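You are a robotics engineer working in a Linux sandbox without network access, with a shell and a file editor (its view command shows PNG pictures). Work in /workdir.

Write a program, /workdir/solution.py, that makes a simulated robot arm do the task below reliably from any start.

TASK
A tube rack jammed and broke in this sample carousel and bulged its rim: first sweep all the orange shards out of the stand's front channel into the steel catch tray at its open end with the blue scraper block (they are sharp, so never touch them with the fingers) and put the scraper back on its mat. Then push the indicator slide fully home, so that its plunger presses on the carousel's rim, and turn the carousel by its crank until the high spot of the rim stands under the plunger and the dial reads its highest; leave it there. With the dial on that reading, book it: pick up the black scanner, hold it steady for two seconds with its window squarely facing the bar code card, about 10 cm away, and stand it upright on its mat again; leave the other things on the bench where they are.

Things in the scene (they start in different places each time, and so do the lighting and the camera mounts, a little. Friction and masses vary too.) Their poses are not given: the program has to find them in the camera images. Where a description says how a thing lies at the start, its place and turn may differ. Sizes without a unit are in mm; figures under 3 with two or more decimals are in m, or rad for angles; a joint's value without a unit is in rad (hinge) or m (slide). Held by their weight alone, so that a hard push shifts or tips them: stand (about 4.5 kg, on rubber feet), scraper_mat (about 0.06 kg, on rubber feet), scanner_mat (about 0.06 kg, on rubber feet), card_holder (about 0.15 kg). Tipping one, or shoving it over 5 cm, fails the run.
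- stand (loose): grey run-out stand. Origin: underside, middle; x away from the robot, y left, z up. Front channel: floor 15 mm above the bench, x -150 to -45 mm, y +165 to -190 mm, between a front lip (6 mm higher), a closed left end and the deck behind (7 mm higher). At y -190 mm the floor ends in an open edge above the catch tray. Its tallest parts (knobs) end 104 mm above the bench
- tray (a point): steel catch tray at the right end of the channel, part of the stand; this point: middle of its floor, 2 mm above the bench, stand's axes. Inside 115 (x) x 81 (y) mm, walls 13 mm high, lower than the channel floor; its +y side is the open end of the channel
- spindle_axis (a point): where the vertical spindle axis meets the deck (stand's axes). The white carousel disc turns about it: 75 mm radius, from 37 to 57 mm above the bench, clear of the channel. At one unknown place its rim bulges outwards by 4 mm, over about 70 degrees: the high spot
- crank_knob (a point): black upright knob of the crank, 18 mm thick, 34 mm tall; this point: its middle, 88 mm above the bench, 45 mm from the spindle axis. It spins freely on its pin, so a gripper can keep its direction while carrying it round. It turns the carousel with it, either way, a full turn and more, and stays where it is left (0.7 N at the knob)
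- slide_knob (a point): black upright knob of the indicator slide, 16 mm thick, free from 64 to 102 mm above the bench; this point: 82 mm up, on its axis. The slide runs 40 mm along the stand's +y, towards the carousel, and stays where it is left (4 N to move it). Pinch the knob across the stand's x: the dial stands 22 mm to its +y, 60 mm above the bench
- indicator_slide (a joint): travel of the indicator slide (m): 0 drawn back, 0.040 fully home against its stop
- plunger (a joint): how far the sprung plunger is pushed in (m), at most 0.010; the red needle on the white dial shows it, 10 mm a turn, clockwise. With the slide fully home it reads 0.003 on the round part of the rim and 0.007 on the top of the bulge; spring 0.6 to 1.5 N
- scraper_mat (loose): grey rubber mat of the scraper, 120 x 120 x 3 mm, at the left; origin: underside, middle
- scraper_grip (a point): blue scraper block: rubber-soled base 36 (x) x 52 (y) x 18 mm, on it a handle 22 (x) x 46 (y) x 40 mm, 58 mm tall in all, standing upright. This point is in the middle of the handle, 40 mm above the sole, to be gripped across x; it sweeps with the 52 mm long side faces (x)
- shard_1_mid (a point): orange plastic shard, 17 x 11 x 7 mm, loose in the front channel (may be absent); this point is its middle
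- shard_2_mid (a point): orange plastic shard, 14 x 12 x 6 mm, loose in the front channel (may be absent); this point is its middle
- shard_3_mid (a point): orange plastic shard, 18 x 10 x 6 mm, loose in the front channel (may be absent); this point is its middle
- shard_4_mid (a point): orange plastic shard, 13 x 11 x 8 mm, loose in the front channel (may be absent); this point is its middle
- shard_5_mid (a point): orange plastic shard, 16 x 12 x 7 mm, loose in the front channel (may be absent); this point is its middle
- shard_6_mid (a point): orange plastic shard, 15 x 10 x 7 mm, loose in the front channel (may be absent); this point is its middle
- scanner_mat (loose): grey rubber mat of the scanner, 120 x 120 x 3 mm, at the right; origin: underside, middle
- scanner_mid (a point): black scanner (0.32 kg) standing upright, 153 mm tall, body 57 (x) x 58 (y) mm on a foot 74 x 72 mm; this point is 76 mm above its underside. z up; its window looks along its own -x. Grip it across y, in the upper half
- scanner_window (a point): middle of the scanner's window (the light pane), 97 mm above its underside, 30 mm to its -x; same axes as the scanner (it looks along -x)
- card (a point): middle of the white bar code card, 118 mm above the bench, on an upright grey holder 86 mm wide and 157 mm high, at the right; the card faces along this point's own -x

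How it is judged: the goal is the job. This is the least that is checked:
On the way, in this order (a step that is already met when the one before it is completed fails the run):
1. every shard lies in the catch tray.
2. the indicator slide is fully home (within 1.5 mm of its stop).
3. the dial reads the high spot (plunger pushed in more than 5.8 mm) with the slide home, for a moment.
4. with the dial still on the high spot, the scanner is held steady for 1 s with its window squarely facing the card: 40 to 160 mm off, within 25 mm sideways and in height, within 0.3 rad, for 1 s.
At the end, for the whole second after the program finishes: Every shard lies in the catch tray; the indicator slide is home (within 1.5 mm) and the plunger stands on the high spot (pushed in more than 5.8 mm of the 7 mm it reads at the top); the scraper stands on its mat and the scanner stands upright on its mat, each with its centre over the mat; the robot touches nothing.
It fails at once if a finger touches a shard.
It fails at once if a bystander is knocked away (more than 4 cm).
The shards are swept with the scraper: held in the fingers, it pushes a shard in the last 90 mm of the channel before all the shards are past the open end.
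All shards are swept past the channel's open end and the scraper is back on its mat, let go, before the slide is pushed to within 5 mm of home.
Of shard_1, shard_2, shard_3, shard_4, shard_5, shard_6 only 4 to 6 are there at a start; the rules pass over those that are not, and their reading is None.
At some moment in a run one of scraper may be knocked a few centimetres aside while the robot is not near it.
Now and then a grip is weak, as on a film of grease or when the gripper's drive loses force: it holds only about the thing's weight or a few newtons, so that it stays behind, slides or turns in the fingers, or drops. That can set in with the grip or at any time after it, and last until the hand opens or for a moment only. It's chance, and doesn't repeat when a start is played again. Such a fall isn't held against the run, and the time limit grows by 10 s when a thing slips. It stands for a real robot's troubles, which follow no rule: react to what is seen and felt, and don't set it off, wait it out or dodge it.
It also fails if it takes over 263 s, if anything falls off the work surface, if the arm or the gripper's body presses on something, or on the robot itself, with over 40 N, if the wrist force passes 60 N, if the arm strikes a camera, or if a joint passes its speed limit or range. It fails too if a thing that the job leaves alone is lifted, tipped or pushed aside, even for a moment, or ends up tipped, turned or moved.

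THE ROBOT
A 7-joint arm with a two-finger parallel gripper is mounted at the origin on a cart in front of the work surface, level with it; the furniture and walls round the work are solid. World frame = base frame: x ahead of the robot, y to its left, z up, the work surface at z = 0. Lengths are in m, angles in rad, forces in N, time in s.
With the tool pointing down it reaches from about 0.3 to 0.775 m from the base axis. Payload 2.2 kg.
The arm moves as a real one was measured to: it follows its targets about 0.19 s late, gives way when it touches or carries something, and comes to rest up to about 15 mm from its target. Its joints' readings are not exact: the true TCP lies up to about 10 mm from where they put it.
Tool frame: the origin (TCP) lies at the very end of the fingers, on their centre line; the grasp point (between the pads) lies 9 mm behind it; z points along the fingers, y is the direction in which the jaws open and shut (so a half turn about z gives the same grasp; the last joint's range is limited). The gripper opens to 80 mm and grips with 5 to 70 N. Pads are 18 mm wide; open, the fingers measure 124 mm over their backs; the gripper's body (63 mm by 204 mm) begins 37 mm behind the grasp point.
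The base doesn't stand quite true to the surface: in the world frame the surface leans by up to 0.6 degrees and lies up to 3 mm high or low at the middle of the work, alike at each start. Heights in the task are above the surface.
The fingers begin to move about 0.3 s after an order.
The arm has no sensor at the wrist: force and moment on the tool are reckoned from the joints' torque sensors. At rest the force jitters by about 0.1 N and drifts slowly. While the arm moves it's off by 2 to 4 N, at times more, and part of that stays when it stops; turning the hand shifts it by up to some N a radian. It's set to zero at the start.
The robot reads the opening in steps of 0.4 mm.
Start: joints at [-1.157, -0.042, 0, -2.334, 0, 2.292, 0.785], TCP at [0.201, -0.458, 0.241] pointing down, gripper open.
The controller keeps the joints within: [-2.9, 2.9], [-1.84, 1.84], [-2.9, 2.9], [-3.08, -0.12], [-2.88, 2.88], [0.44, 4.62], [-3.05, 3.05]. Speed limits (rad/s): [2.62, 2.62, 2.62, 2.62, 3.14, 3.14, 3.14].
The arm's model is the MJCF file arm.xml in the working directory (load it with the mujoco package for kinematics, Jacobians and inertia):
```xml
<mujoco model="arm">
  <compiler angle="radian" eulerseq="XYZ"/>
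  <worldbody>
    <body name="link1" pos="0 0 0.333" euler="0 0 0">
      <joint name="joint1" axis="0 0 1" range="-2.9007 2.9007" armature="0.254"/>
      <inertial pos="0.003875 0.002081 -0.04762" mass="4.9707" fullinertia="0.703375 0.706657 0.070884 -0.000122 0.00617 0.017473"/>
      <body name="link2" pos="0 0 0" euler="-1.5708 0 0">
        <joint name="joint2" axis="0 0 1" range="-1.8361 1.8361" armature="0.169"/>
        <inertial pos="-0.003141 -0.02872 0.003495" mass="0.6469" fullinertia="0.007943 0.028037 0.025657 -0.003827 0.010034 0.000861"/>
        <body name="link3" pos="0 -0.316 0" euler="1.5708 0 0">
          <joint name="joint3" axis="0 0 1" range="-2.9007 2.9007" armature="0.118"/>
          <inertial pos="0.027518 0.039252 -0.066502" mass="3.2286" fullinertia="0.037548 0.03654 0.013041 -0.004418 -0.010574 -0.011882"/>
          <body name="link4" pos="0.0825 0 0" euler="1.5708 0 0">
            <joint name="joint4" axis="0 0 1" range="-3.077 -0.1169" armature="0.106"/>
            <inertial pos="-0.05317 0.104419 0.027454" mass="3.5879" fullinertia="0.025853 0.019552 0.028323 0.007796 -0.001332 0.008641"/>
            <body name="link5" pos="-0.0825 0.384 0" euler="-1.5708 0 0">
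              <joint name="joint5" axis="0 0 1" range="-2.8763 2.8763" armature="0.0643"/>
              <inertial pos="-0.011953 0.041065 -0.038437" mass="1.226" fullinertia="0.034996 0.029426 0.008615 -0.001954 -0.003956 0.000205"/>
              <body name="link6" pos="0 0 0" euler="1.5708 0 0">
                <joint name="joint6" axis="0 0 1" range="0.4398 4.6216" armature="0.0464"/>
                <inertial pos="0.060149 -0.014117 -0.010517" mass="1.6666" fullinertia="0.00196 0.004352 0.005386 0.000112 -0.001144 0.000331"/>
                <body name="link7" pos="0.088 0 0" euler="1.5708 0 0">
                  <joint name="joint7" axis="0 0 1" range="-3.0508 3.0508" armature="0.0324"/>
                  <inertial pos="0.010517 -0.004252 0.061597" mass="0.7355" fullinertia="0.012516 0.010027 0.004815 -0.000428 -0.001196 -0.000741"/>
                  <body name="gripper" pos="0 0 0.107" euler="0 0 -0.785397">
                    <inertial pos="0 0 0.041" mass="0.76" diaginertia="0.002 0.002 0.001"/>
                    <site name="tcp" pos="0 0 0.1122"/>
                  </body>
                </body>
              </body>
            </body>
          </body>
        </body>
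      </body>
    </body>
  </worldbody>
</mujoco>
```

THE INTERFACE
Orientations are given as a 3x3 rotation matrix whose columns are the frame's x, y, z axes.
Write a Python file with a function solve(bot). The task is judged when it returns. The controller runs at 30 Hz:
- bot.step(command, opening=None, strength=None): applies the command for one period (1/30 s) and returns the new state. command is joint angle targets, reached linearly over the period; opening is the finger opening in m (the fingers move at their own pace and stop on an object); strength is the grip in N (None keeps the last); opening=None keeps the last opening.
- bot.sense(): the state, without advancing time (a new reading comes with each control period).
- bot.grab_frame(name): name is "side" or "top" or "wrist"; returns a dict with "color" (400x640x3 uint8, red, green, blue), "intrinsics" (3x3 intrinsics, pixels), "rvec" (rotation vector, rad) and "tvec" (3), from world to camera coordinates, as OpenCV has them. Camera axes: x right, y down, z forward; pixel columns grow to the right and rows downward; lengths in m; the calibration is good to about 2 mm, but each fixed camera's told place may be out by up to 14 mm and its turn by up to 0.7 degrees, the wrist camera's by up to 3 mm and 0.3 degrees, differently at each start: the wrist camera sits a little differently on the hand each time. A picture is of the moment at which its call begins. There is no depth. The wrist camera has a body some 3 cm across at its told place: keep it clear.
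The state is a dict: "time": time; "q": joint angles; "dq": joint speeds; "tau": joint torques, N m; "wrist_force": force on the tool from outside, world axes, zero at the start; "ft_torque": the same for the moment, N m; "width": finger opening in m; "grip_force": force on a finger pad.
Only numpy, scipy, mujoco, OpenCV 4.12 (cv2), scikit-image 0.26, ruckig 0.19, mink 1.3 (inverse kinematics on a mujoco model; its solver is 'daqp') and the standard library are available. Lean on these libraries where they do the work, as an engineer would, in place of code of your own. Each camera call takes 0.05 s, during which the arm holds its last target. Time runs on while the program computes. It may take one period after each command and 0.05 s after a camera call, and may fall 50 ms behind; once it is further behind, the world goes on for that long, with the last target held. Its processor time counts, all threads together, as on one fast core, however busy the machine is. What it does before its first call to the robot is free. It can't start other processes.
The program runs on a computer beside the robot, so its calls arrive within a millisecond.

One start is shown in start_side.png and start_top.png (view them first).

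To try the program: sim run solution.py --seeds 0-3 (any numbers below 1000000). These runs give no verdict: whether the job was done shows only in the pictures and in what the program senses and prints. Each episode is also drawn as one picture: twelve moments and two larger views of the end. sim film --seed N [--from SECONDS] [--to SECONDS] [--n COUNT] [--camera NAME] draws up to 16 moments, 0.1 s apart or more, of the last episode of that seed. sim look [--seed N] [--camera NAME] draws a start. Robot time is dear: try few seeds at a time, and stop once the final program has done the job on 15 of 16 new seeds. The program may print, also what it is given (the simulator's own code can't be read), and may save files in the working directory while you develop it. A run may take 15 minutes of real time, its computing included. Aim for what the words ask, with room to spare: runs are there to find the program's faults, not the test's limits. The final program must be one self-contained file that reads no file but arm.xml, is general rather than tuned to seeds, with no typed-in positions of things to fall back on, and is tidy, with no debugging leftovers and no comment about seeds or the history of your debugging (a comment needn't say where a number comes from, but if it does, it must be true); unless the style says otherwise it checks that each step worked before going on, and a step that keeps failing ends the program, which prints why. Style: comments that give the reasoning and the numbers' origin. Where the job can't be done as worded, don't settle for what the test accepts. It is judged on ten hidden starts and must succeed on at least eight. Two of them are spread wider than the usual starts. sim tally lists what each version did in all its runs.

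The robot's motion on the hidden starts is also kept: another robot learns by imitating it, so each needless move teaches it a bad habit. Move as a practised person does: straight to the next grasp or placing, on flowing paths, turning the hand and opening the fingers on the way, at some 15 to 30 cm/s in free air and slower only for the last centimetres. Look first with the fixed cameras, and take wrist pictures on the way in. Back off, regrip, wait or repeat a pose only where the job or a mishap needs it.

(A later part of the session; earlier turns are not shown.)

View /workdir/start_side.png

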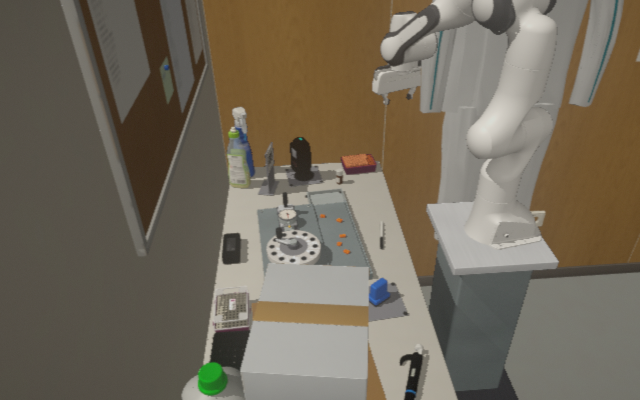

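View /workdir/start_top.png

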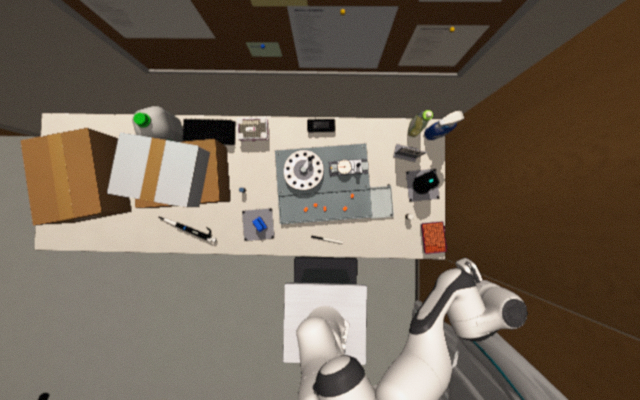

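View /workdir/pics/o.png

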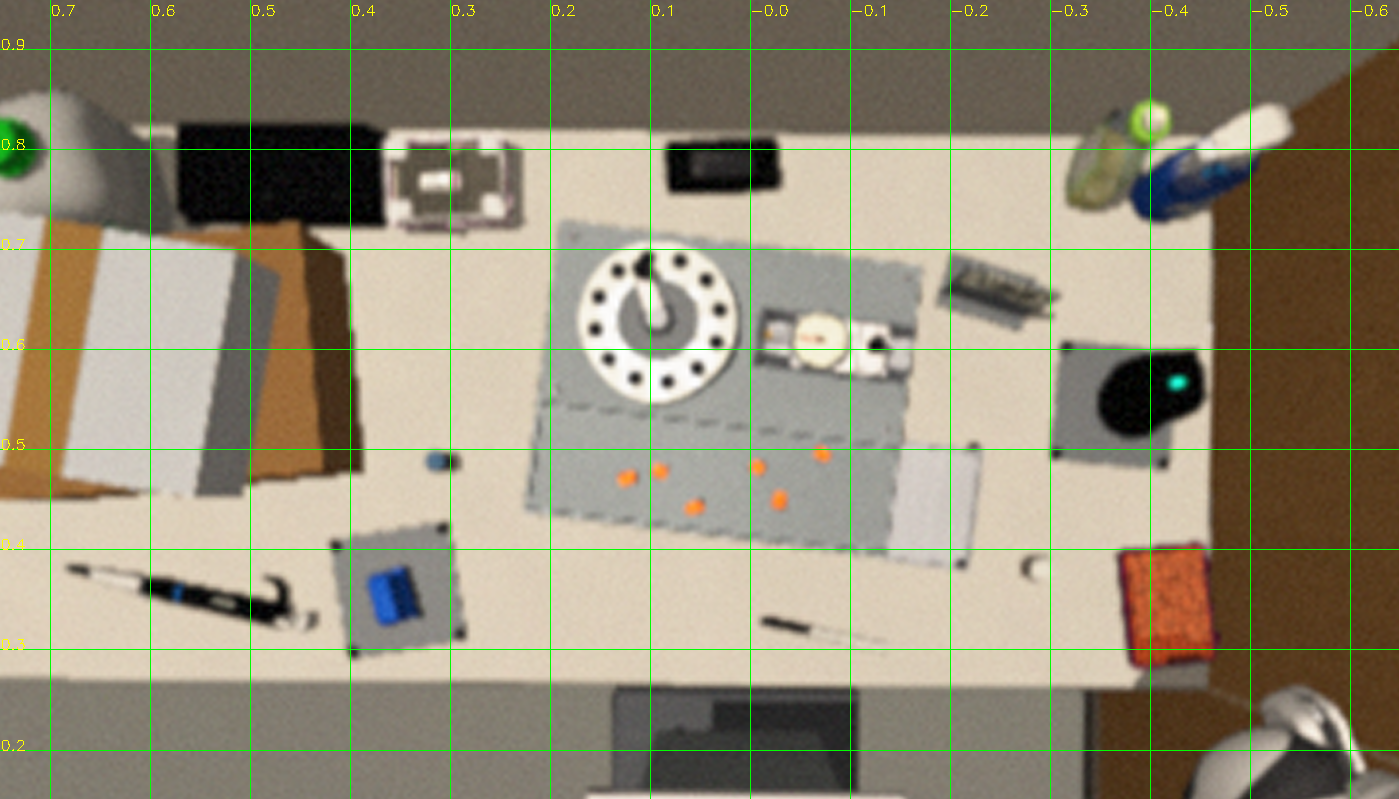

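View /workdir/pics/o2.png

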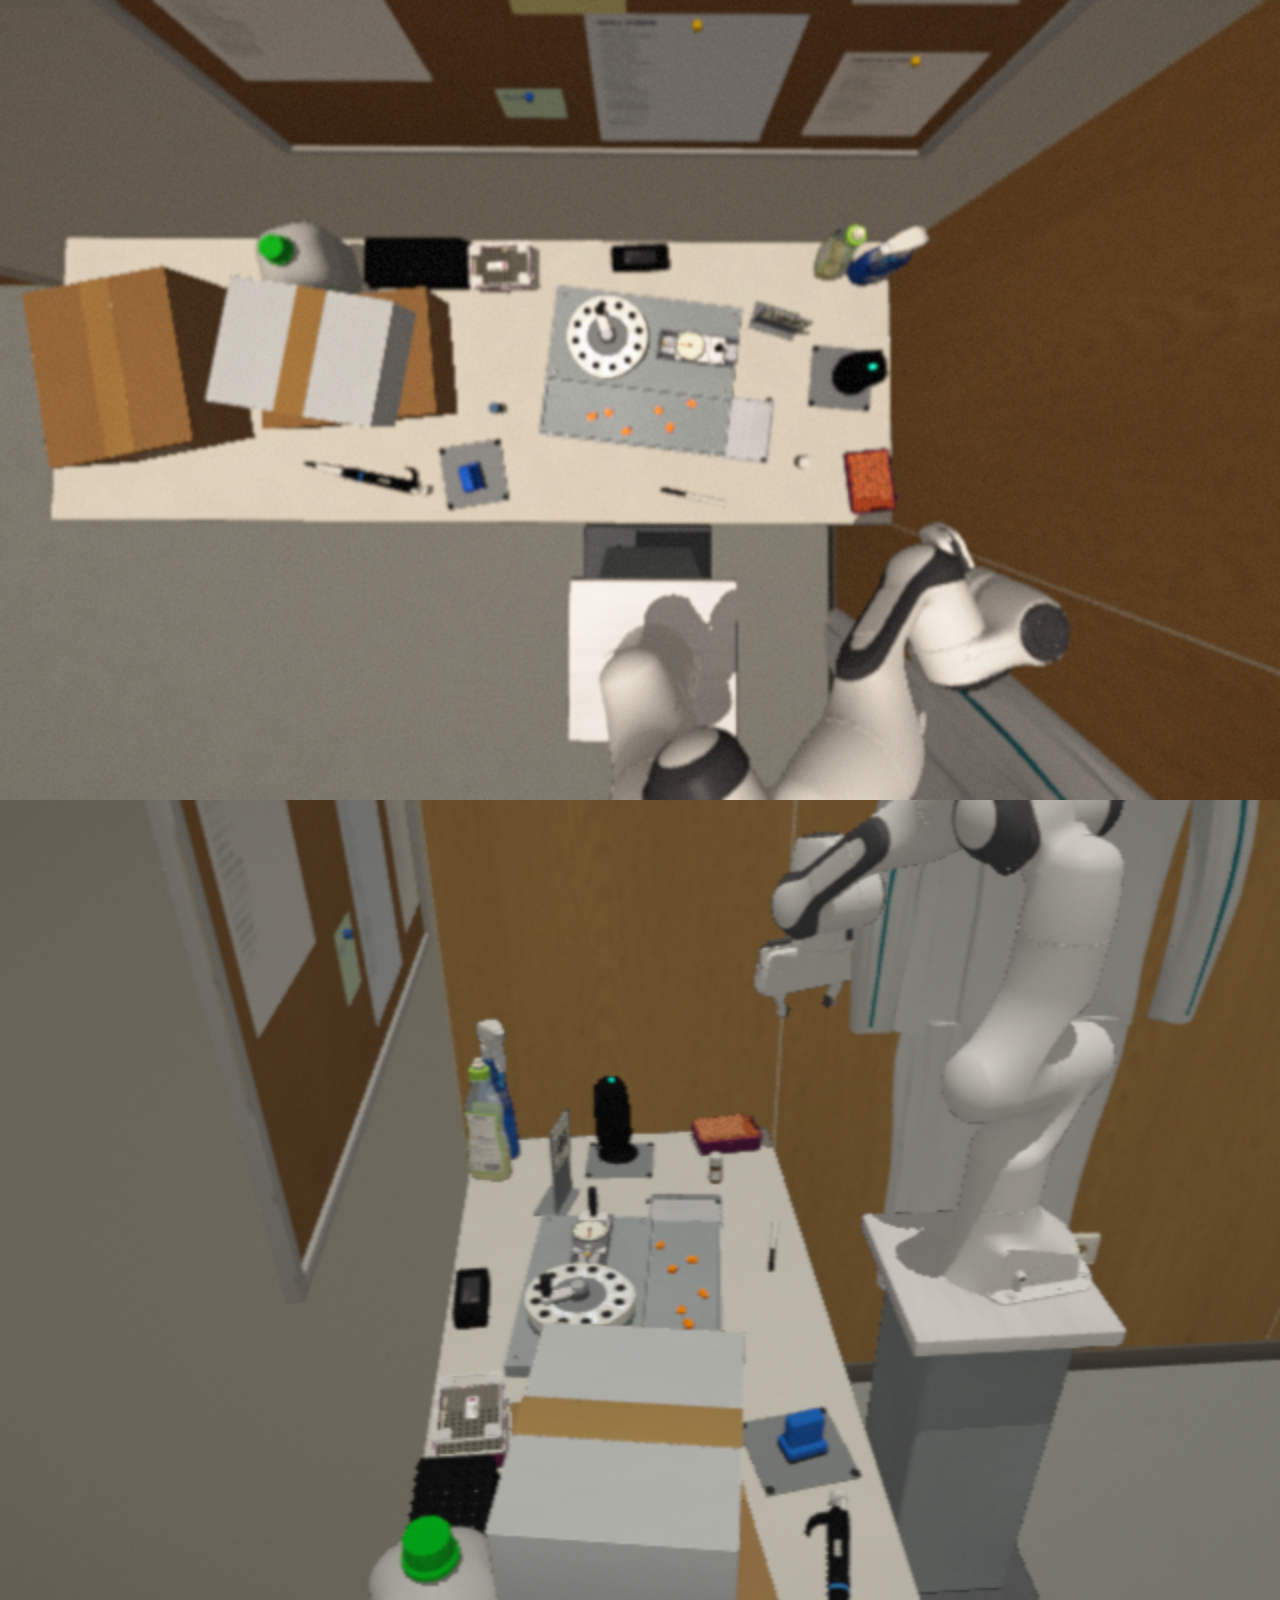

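```bash
cd /workdir; cat > dev/probe1.py <<'E'
import numpy as np, pickle, mujoco, mink, hashlib
m=mujoco.MjModel.from_xml_path('arm.xml');d=mujoco.MjData(m)
def Rz(p): c,s=np.cos(p),np.sin(p); return np.array([[c,s,0],[s,-c,0],[0,0,-1.]])
cfg=mink.Configuration(m)
ft=mink.FrameTask('tcp','site',1.0,0.5,lm_damping=0)
pt=mink.PostureTask(m,np.array([0,0,0.05,0,0,0,0]));pt.set_target(np.zeros(7))
def ik(q,x):
    cfg.update(q); ft.set_target(mink.SE3.from_rotation_and_translation(mink.SO3.from_matrix(Rz(x[3])),x[:3]))
    for _ in range(2): cfg.integrate_inplace(mink.solve_ik(cfg,[ft,pt],1.0,'daqp',1e-6),1.0)
    return cfg.q.copy()
def solve(bot):
    s=bot.sense(); q=s['q'].copy(); log=[]; pics=[]
    pics.append(('top',s,bot.grab_frame('top')));pics.append(('side',s,bot.grab_frame('side')))
    x=np.array([.2005,-.4566,.24,-1.157])
    def go(t,T,pic=()):
        nonlocal x,q,s
        t=np.array(t,float);n=int(T*30)
        for i in range(1,n+1):
            u=i/n;u=u**3*(10-15*u+6*u*u);r=x+(t-x)*u
            q=ik(q,r);s=bot.step(q);log.append((r,q,s))
            if i in pic: pics.append(('mov',s,bot.grab_frame('wrist')))
        x=t
        for i in range(21): s=bot.step(q);log.append((x,q,s))
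        pics.append(('wrist',s,bot.grab_frame('wrist')))
    go([.45,-.36,.28,-.3],1.8)
    go([.55,-.36,.22,0],1)
    go([.50,-.30,.22,1.57],1.8)
    go([.50,-.26,.2,3.0],1.8)
    go([.56,-.1,.2,1.57],1.8)
    go([.6,-.1,.14,1.57],1)
    go([.62,.07,.16,0],1.8)
    go([.60,.0,.30,0],1.2)
    go([.50,-.15,.2,0],1.4)
    go([.48,.1,.2,0],1.4,(21,))
    go([.38,.28,.2,0],1.4)
    go([.36,.28,.12,0],1.)
    h=hashlib.md5(pics[0][2]['color'].tobytes()).hexdigest()[:6]
    pickle.dump((log,pics),open(f'/workdir/data/survey_{h}.pkl','wb'));print(h)
E
time sim run dev/probe1.py --seeds 0; ls data pics
```

```text
seed 0: ran (27.85 s)
  peaks (forces smoothed over 0.04 s; joint_speed as a share of its limit): {'wrist_N': 1.28, 'joint_speed': 0.6}
  printed:
    739b94
seed 0 drawn, picture: /workdir/pics/film_13_0.png
1 run
data:
s0.pkl
s1.pkl
s10.pkl
s11.pkl
s2.pkl
s3.pkl
s4.pkl
s5.pkl
s6.pkl
s7.pkl
s8.pkl
s9.pkl
survey_739b94.pkl

pics:
film_13_0.png
look_1.png
look_2.png
o.png
o2.png
s.png
t1.png
t2.png

real	1m49.900s
user	0m0.072s
sys	0m0.027s
```

```bash
cd /workdir; cat > dev/v1.py <<'E'
import pickle,cv2,numpy as np,mujoco,sys
np.set_printoptions(precision=4,suppress=True,linewidth=200)
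log,pics=pickle.load(open(sys.argv[1],'rb'))
L=[p[2]['color'] for p in pics[2:]]
while len(L)%3: L.append(L[0]*0)
g=lambda L,n:np.vstack([np.hstack(L[i:i+n]) for i in range(0,len(L),n)])[:,:,::-1]
cv2.imwrite('pics/w.png',g(L,3))
m=mujoco.MjModel.from_xml_path('arm.xml');d=mujoco.MjData(m)
def fk(q):
    d.qpos[:]=q;mujoco.mj_kinematics(m,d);return d.site_xpos[0].copy(),d.site_xmat[0].reshape(3,3).copy()
T=np.array([l[2]['time'] for l in log])
for k,s,f in pics[2:]:
    i=np.argmin(abs(T-s['time']));p,R=fk(s['q'])
    Rc=cv2.Rodrigues(f['rvec'])[0];c=-Rc.T@f['tvec']
    print(k,round(s['time'],2),(p-log[i][0][:3])*1000,(s['q']-log[i][1])*1000,s['wrist_force'].round(1),R.T@(c-p))
E
python dev/v1.py data/survey_739b94.pkl; python -c "import matplotlib"
```

View /workdir/pics/w.png

```text
wrist 2.6 [-1.7789  3.1539 -4.2438] [ -7.4499 -12.1556   9.7593 -31.0165   0.0053  32.5777  15.1944] [-7.9 -0.3 -2.1] [ 0.0736 -0.0095 -0.0923]
wrist 4.35 [-3.8283  4.6124 -3.291 ] [ -6.8802  -9.1156   9.7109 -21.6787   0.0067   5.6308  15.2022] [-8.9 -1.5 -1.3] [ 0.0736 -0.0095 -0.0923]
wrist 6.9 [ 1.3464 -0.9716 -5.9269] [-10.1454  23.2675   9.7121  21.7115   0.01   -20.188   13.4353] [ -5.6 -13.4  -0.3] [ 0.0736 -0.0095 -0.0923]
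wrist 9.45 [ 0.652  -0.5662 -6.6534] [-10.3683  24.5252   9.7187  21.9991   0.0117 -23.808   13.4562] [  3.  -13.9  -0.2] [ 0.0736 -0.0095 -0.0923]
wrist 12.0 [-5.3006  0.6511 -4.8236] [-10.5165   1.3229   9.7165  -8.17     0.0099  -7.564  -12.0417] [ -5.9 -14.1  -1.2] [ 0.0736 -0.0095 -0.0923]
wrist 13.75 [-6.9804 -0.3801 -1.9271] [-12.7014  -8.2144   9.7128 -15.8917   0.0099  -5.6689 -13.5545] [ -8.6 -12.7  -0.7] [ 0.0736 -0.0095 -0.0923]
wrist 16.3 [-4.5558 -0.655  -2.4954] [-10.2221 -12.6926   9.6966 -31.2376   0.0073  30.3941 -12.16  ] [-8.6 -2.7 -0.9] [ 0.0736 -0.0095 -0.0923]
wrist 18.25 [ 0.7893  1.5053 -5.1815] [  2.9111   1.0654  -0.4096 -14.8159   0.0094  26.3313  15.3598] [-8.2 -1.9 -1.6] [ 0.0736 -0.0095 -0.0923]
wrist 20.4 [ 1.6442 -0.1245 -5.6866] [  5.1659  23.5944  -4.3912  20.0959   0.0096 -18.4873  14.5697] [-7.4 -2.  -0.2] [ 0.0736 -0.0095 -0.0923]
mov 21.15 [  9.2801 -62.9794  -7.3487] [-129.1488   67.8594    5.6048   71.9582    0.0102  -30.4799 -131.0502] [-8.1 -5.4  0.3] [ 0.0736 -0.0095 -0.0923]
wrist 22.6 [-1.2651  0.4852 -4.9899] [ -7.4535  16.1273   8.9032  10.9393   0.0087 -17.6321 -10.1693] [-8.5 -3.1 -0.8] [ 0.0736 -0.0095 -0.0923]
wrist 24.75 [-1.1662 -1.2068 -5.0323] [ -9.7094  15.9984   9.1969  10.2717   0.0109 -18.8588 -11.3079] [-7.1 -4.1  0.2] [ 0.0736 -0.0095 -0.0923]
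wrist 26.5 [-1.4168 -4.2501 -2.3985] [-15.1017   3.7103   9.1961   3.0936   0.0184 -20.6051 -14.5507] [-8.1 -3.6  1.4] [ 0.0736 -0.0095 -0.0923]
Traceback (most recent call last):
  File "<string>", line 1, in <module>
    import matplotlib
ModuleNotFoundError: No module named 'matplotlib'
```

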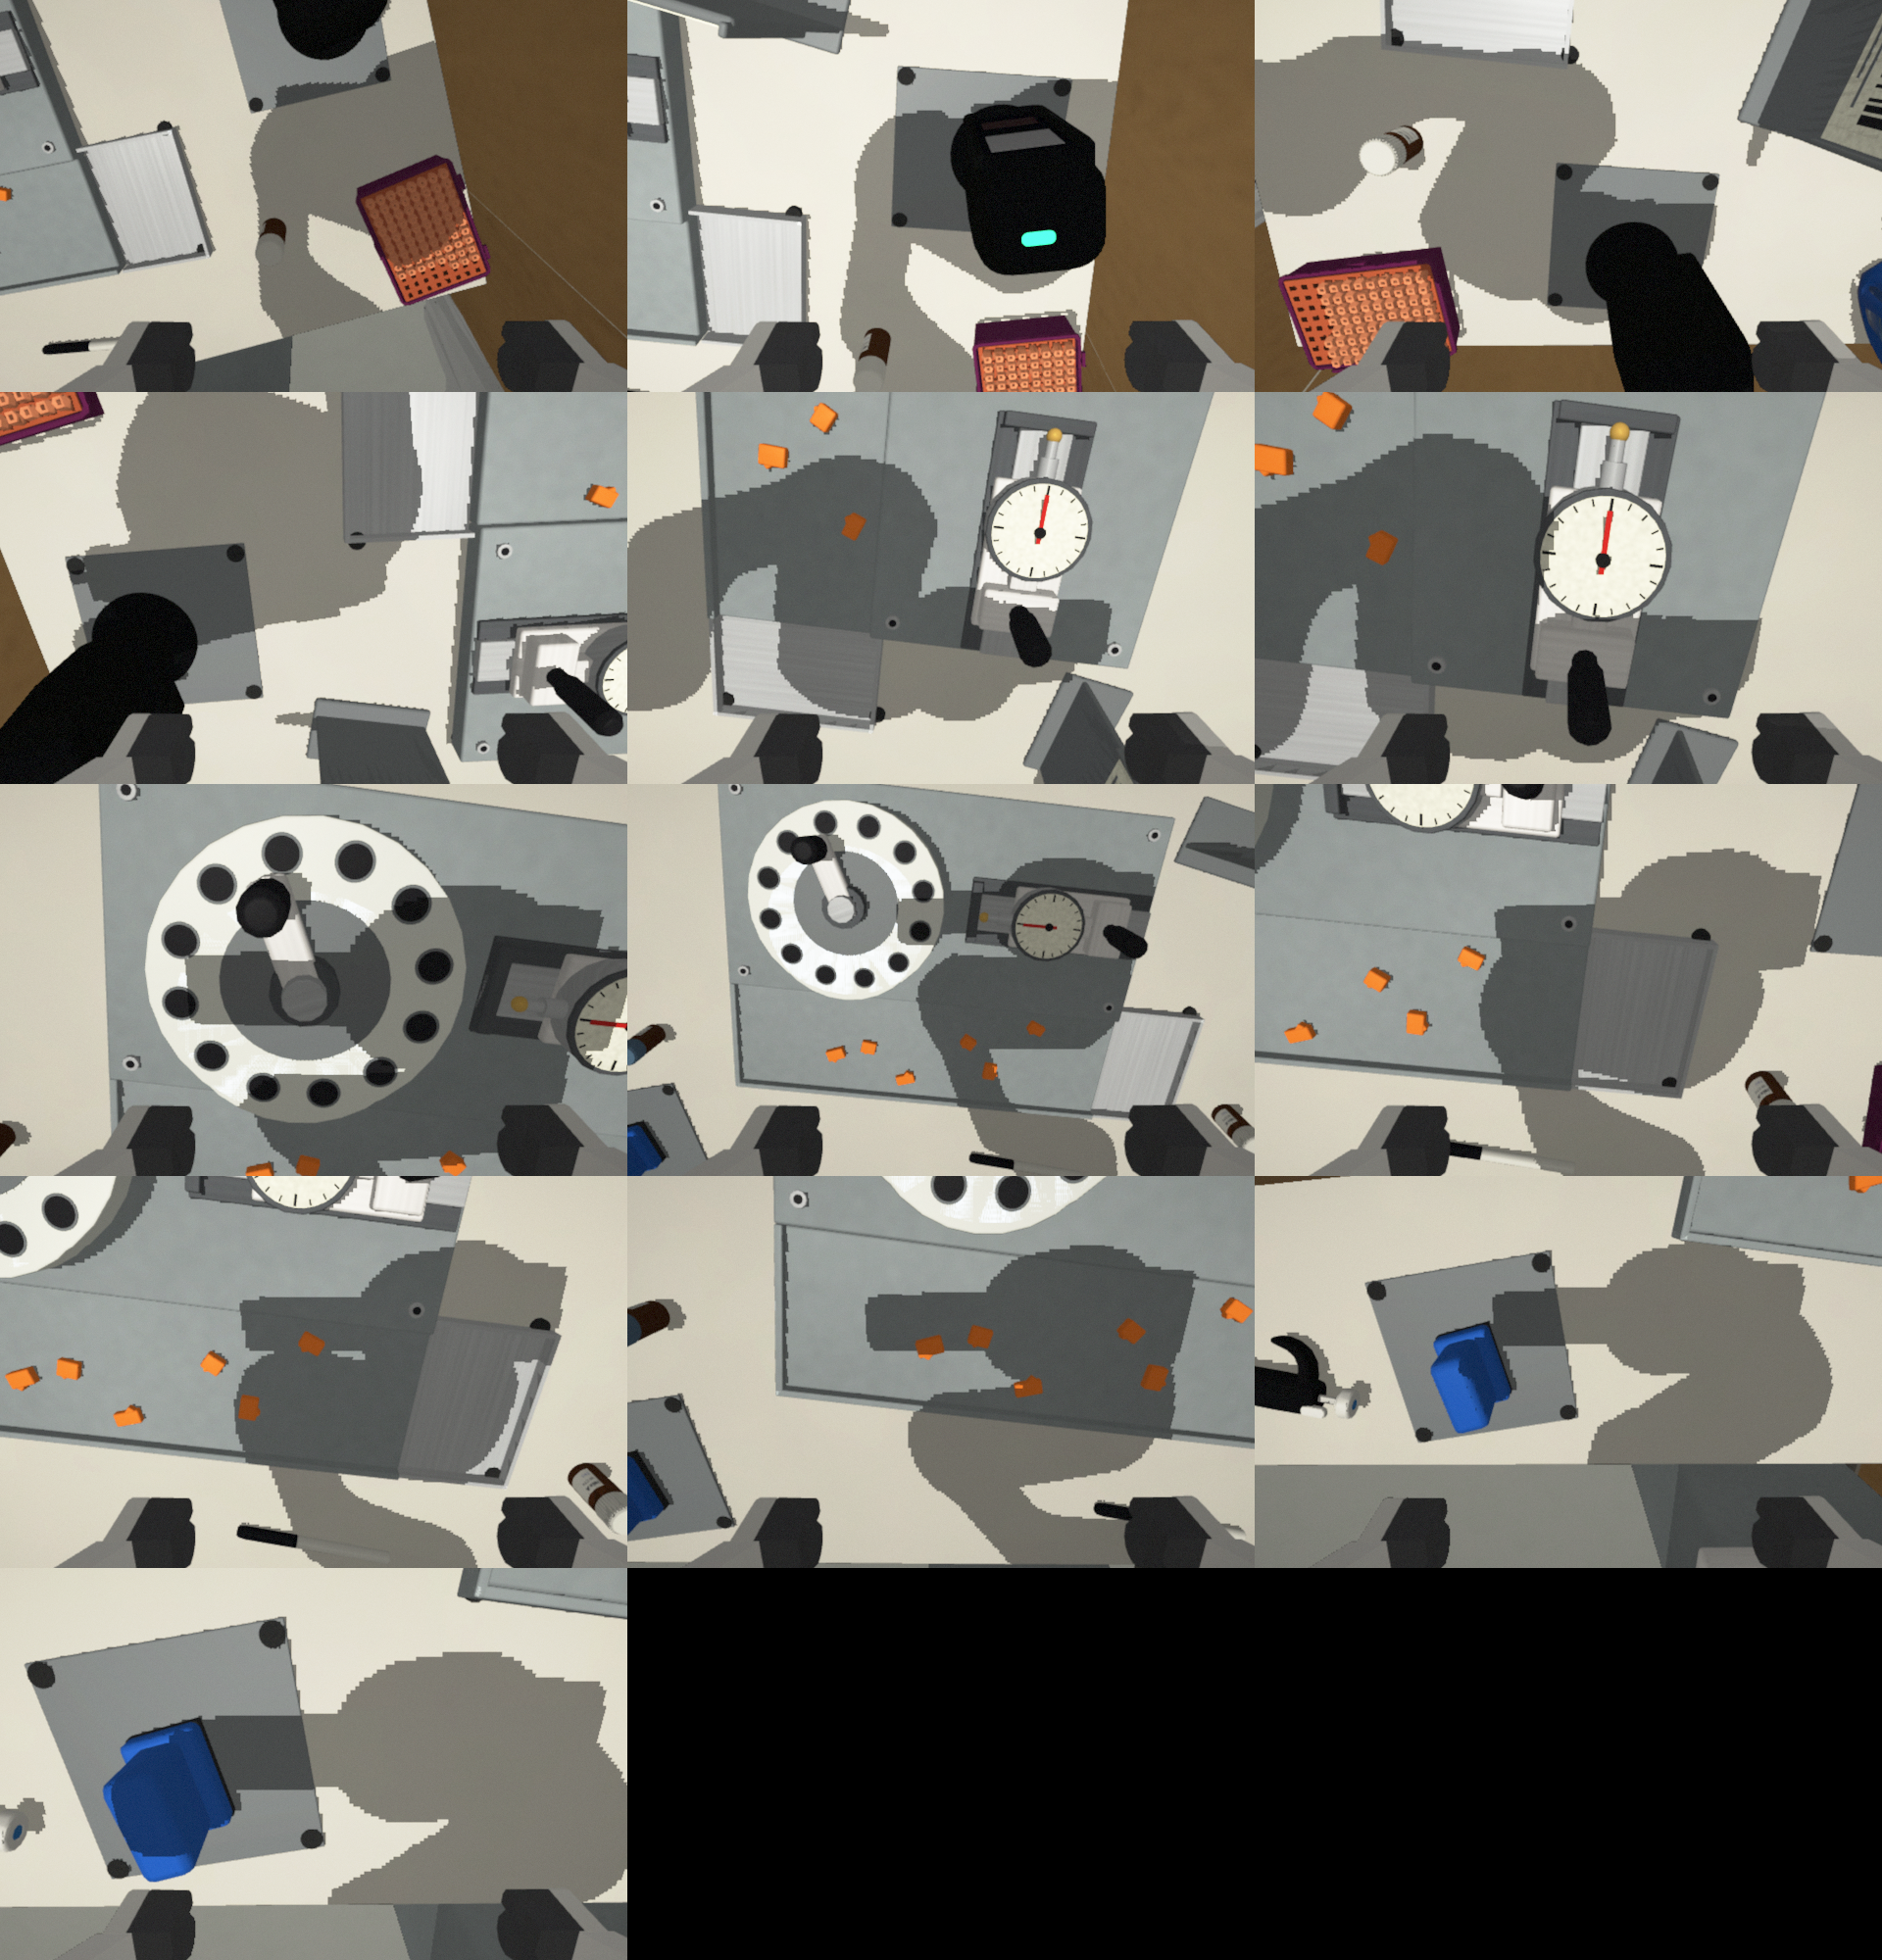

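```bash
cd /workdir; cat > dev/util.py <<'E'
import pickle,cv2,numpy as np,mujoco,sys
np.set_printoptions(precision=4,suppress=True,linewidth=200)
m=mujoco.MjModel.from_xml_path('/workdir/arm.xml');d=mujoco.MjData(m)
def fk(q):
    d.qpos[:]=q;mujoco.mj_kinematics(m,d);return d.site_xpos[0].copy(),d.site_xmat[0].reshape(3,3).copy()
def grid(L,n):
    L=list(L)
    while len(L)%n: L.append(L[0]*0)
    return np.vstack([np.hstack(L[i:i+n]) for i in range(0,len(L),n)])
def save(n,im): cv2.imwrite('/workdir/pics/'+n+'.png',im[:,:,::-1] if im.ndim==3 else im)
COL=[(220,0,0),(0,150,0),(0,0,230),(200,140,0),(160,0,160),(0,160,160),(0,0,0)]
def plot(t,rows,name='p',W=1800,H=190):
    out=[]
    for lab,Y in rows:
        Y=np.asarray(Y,float).reshape(len(t),-1);im=np.full((H,W,3),255,np.uint8)
        lo,hi=np.nanmin(Y),np.nanmax(Y);hi+=1e-9
        X=(t-t[0])/(t[-1]-t[0])*(W-80)+70;fy=lambda y:H-12-(y-lo)/(hi-lo)*(H-24)
        st=1 if t[-1]-t[0]<40 else 5
        for s in range(int(t[0])+1,int(t[-1])+1):
            if s%st: continue
            x=int((s-t[0])/(t[-1]-t[0])*(W-80)+70);cv2.line(im,(x,0),(x,H),(225,225,225));cv2.putText(im,str(s),(x,H-2),0,.35,(0,0,0))
        for y in np.linspace(lo,hi,5): cv2.putText(im,f'{y:.4g}',(0,int(fy(y))+4),0,.4,(0,0,0));cv2.line(im,(60,int(fy(y))),(W,int(fy(y))),(235,235,235))
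        if lo<0<hi: cv2.line(im,(60,int(fy(0))),(W,int(fy(0))),(150,150,150))
        for k in range(Y.shape[1]): cv2.polylines(im,[np.c_[X,fy(Y[:,k])].astype(np.int32)],False,COL[k%7],1,cv2.LINE_AA)
        cv2.putText(im,lab,(80,14),0,.5,(0,0,0));out.append(im)
    save(name,np.vstack(out))
def ortho(f,z,cx,cy,w,h,res,yaw=0):
    R=cv2.Rodrigues(f['rvec'])[0];c,s=np.cos(yaw),np.sin(yaw)
    A=np.array([[c,-s,cx],[s,c,cy],[0,0,1]])@np.array([[0,-res,h/2],[-res,0,w/2],[0,0,1]]);A[2]=[0,0,z]
    M=R@A; M[:,2]+=f['tvec']
    return cv2.warpPerspective(f['color'],f['intrinsics']@M,(int(w/res),int(h/res)),flags=cv2.WARP_INVERSE_MAP|cv2.INTER_CUBIC)
E
cat > dev/v2.py <<'E'
from util import *
log,pics=pickle.load(open('data/survey_739b94.pkl','rb'))
t=np.array([l[2]['time'] for l in log]);qc=np.array([l[1] for l in log]);q=np.array([l[2]['q'] for l in log]);dq=np.array([l[2]['dq'] for l in log])
F=np.array([l[2]['wrist_force'] for l in log]);tau=np.array([l[2]['tau'] for l in log])
rows=[]
for j in range(7):
    best=None
    for D in np.arange(0,.25,.01):
        qd=np.interp(t-D,t,qc[:,j]);e=qd-q[:,j];v=np.gradient(q[:,j],t);a=np.gradient(v,t);k=abs(v)>0.02
        if k.sum()<20: break
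        A=np.c_[v,np.sign(v),a,np.ones(len(t))];c=np.linalg.lstsq(A[k],e[k],rcond=None)[0];r=(A@c-e)[k].std()
        if best is None or r<best[0]: best=(r,D,c)
    print(j,best)
    qd=np.interp(t-.19,t,qc[:,j]);rows.append((f'j{j+1} err mrad, v*50',np.c_[(q[:,j]-qd)*1000,np.gradient(qc[:,j],t)*50]))
rows.append(('F',F))
plot(t,rows)
E
python dev/v2.py
```

View /workdir/pics/p.png

```text
0 (np.float64(0.0020956647923298785), np.float64(0.06), array([0.116 , 0.0082, 0.0099, 0.0029]))
1 (np.float64(0.008678884844706207), np.float64(0.01), array([ 0.1657,  0.025 ,  0.0246, -0.0047]))
2 None
3 (np.float64(0.00956878512186097), np.float64(0.11), array([0.1469, 0.0159, 0.0035, 0.001 ]))
4 None
5 (np.float64(0.005174869884389185), np.float64(0.11), array([ 0.0759,  0.0262,  0.0029, -0.0055]))
6 (np.float64(0.003942031145035586), np.float64(0.08), array([ 0.1137,  0.0132,  0.0013, -0.002 ]))
```

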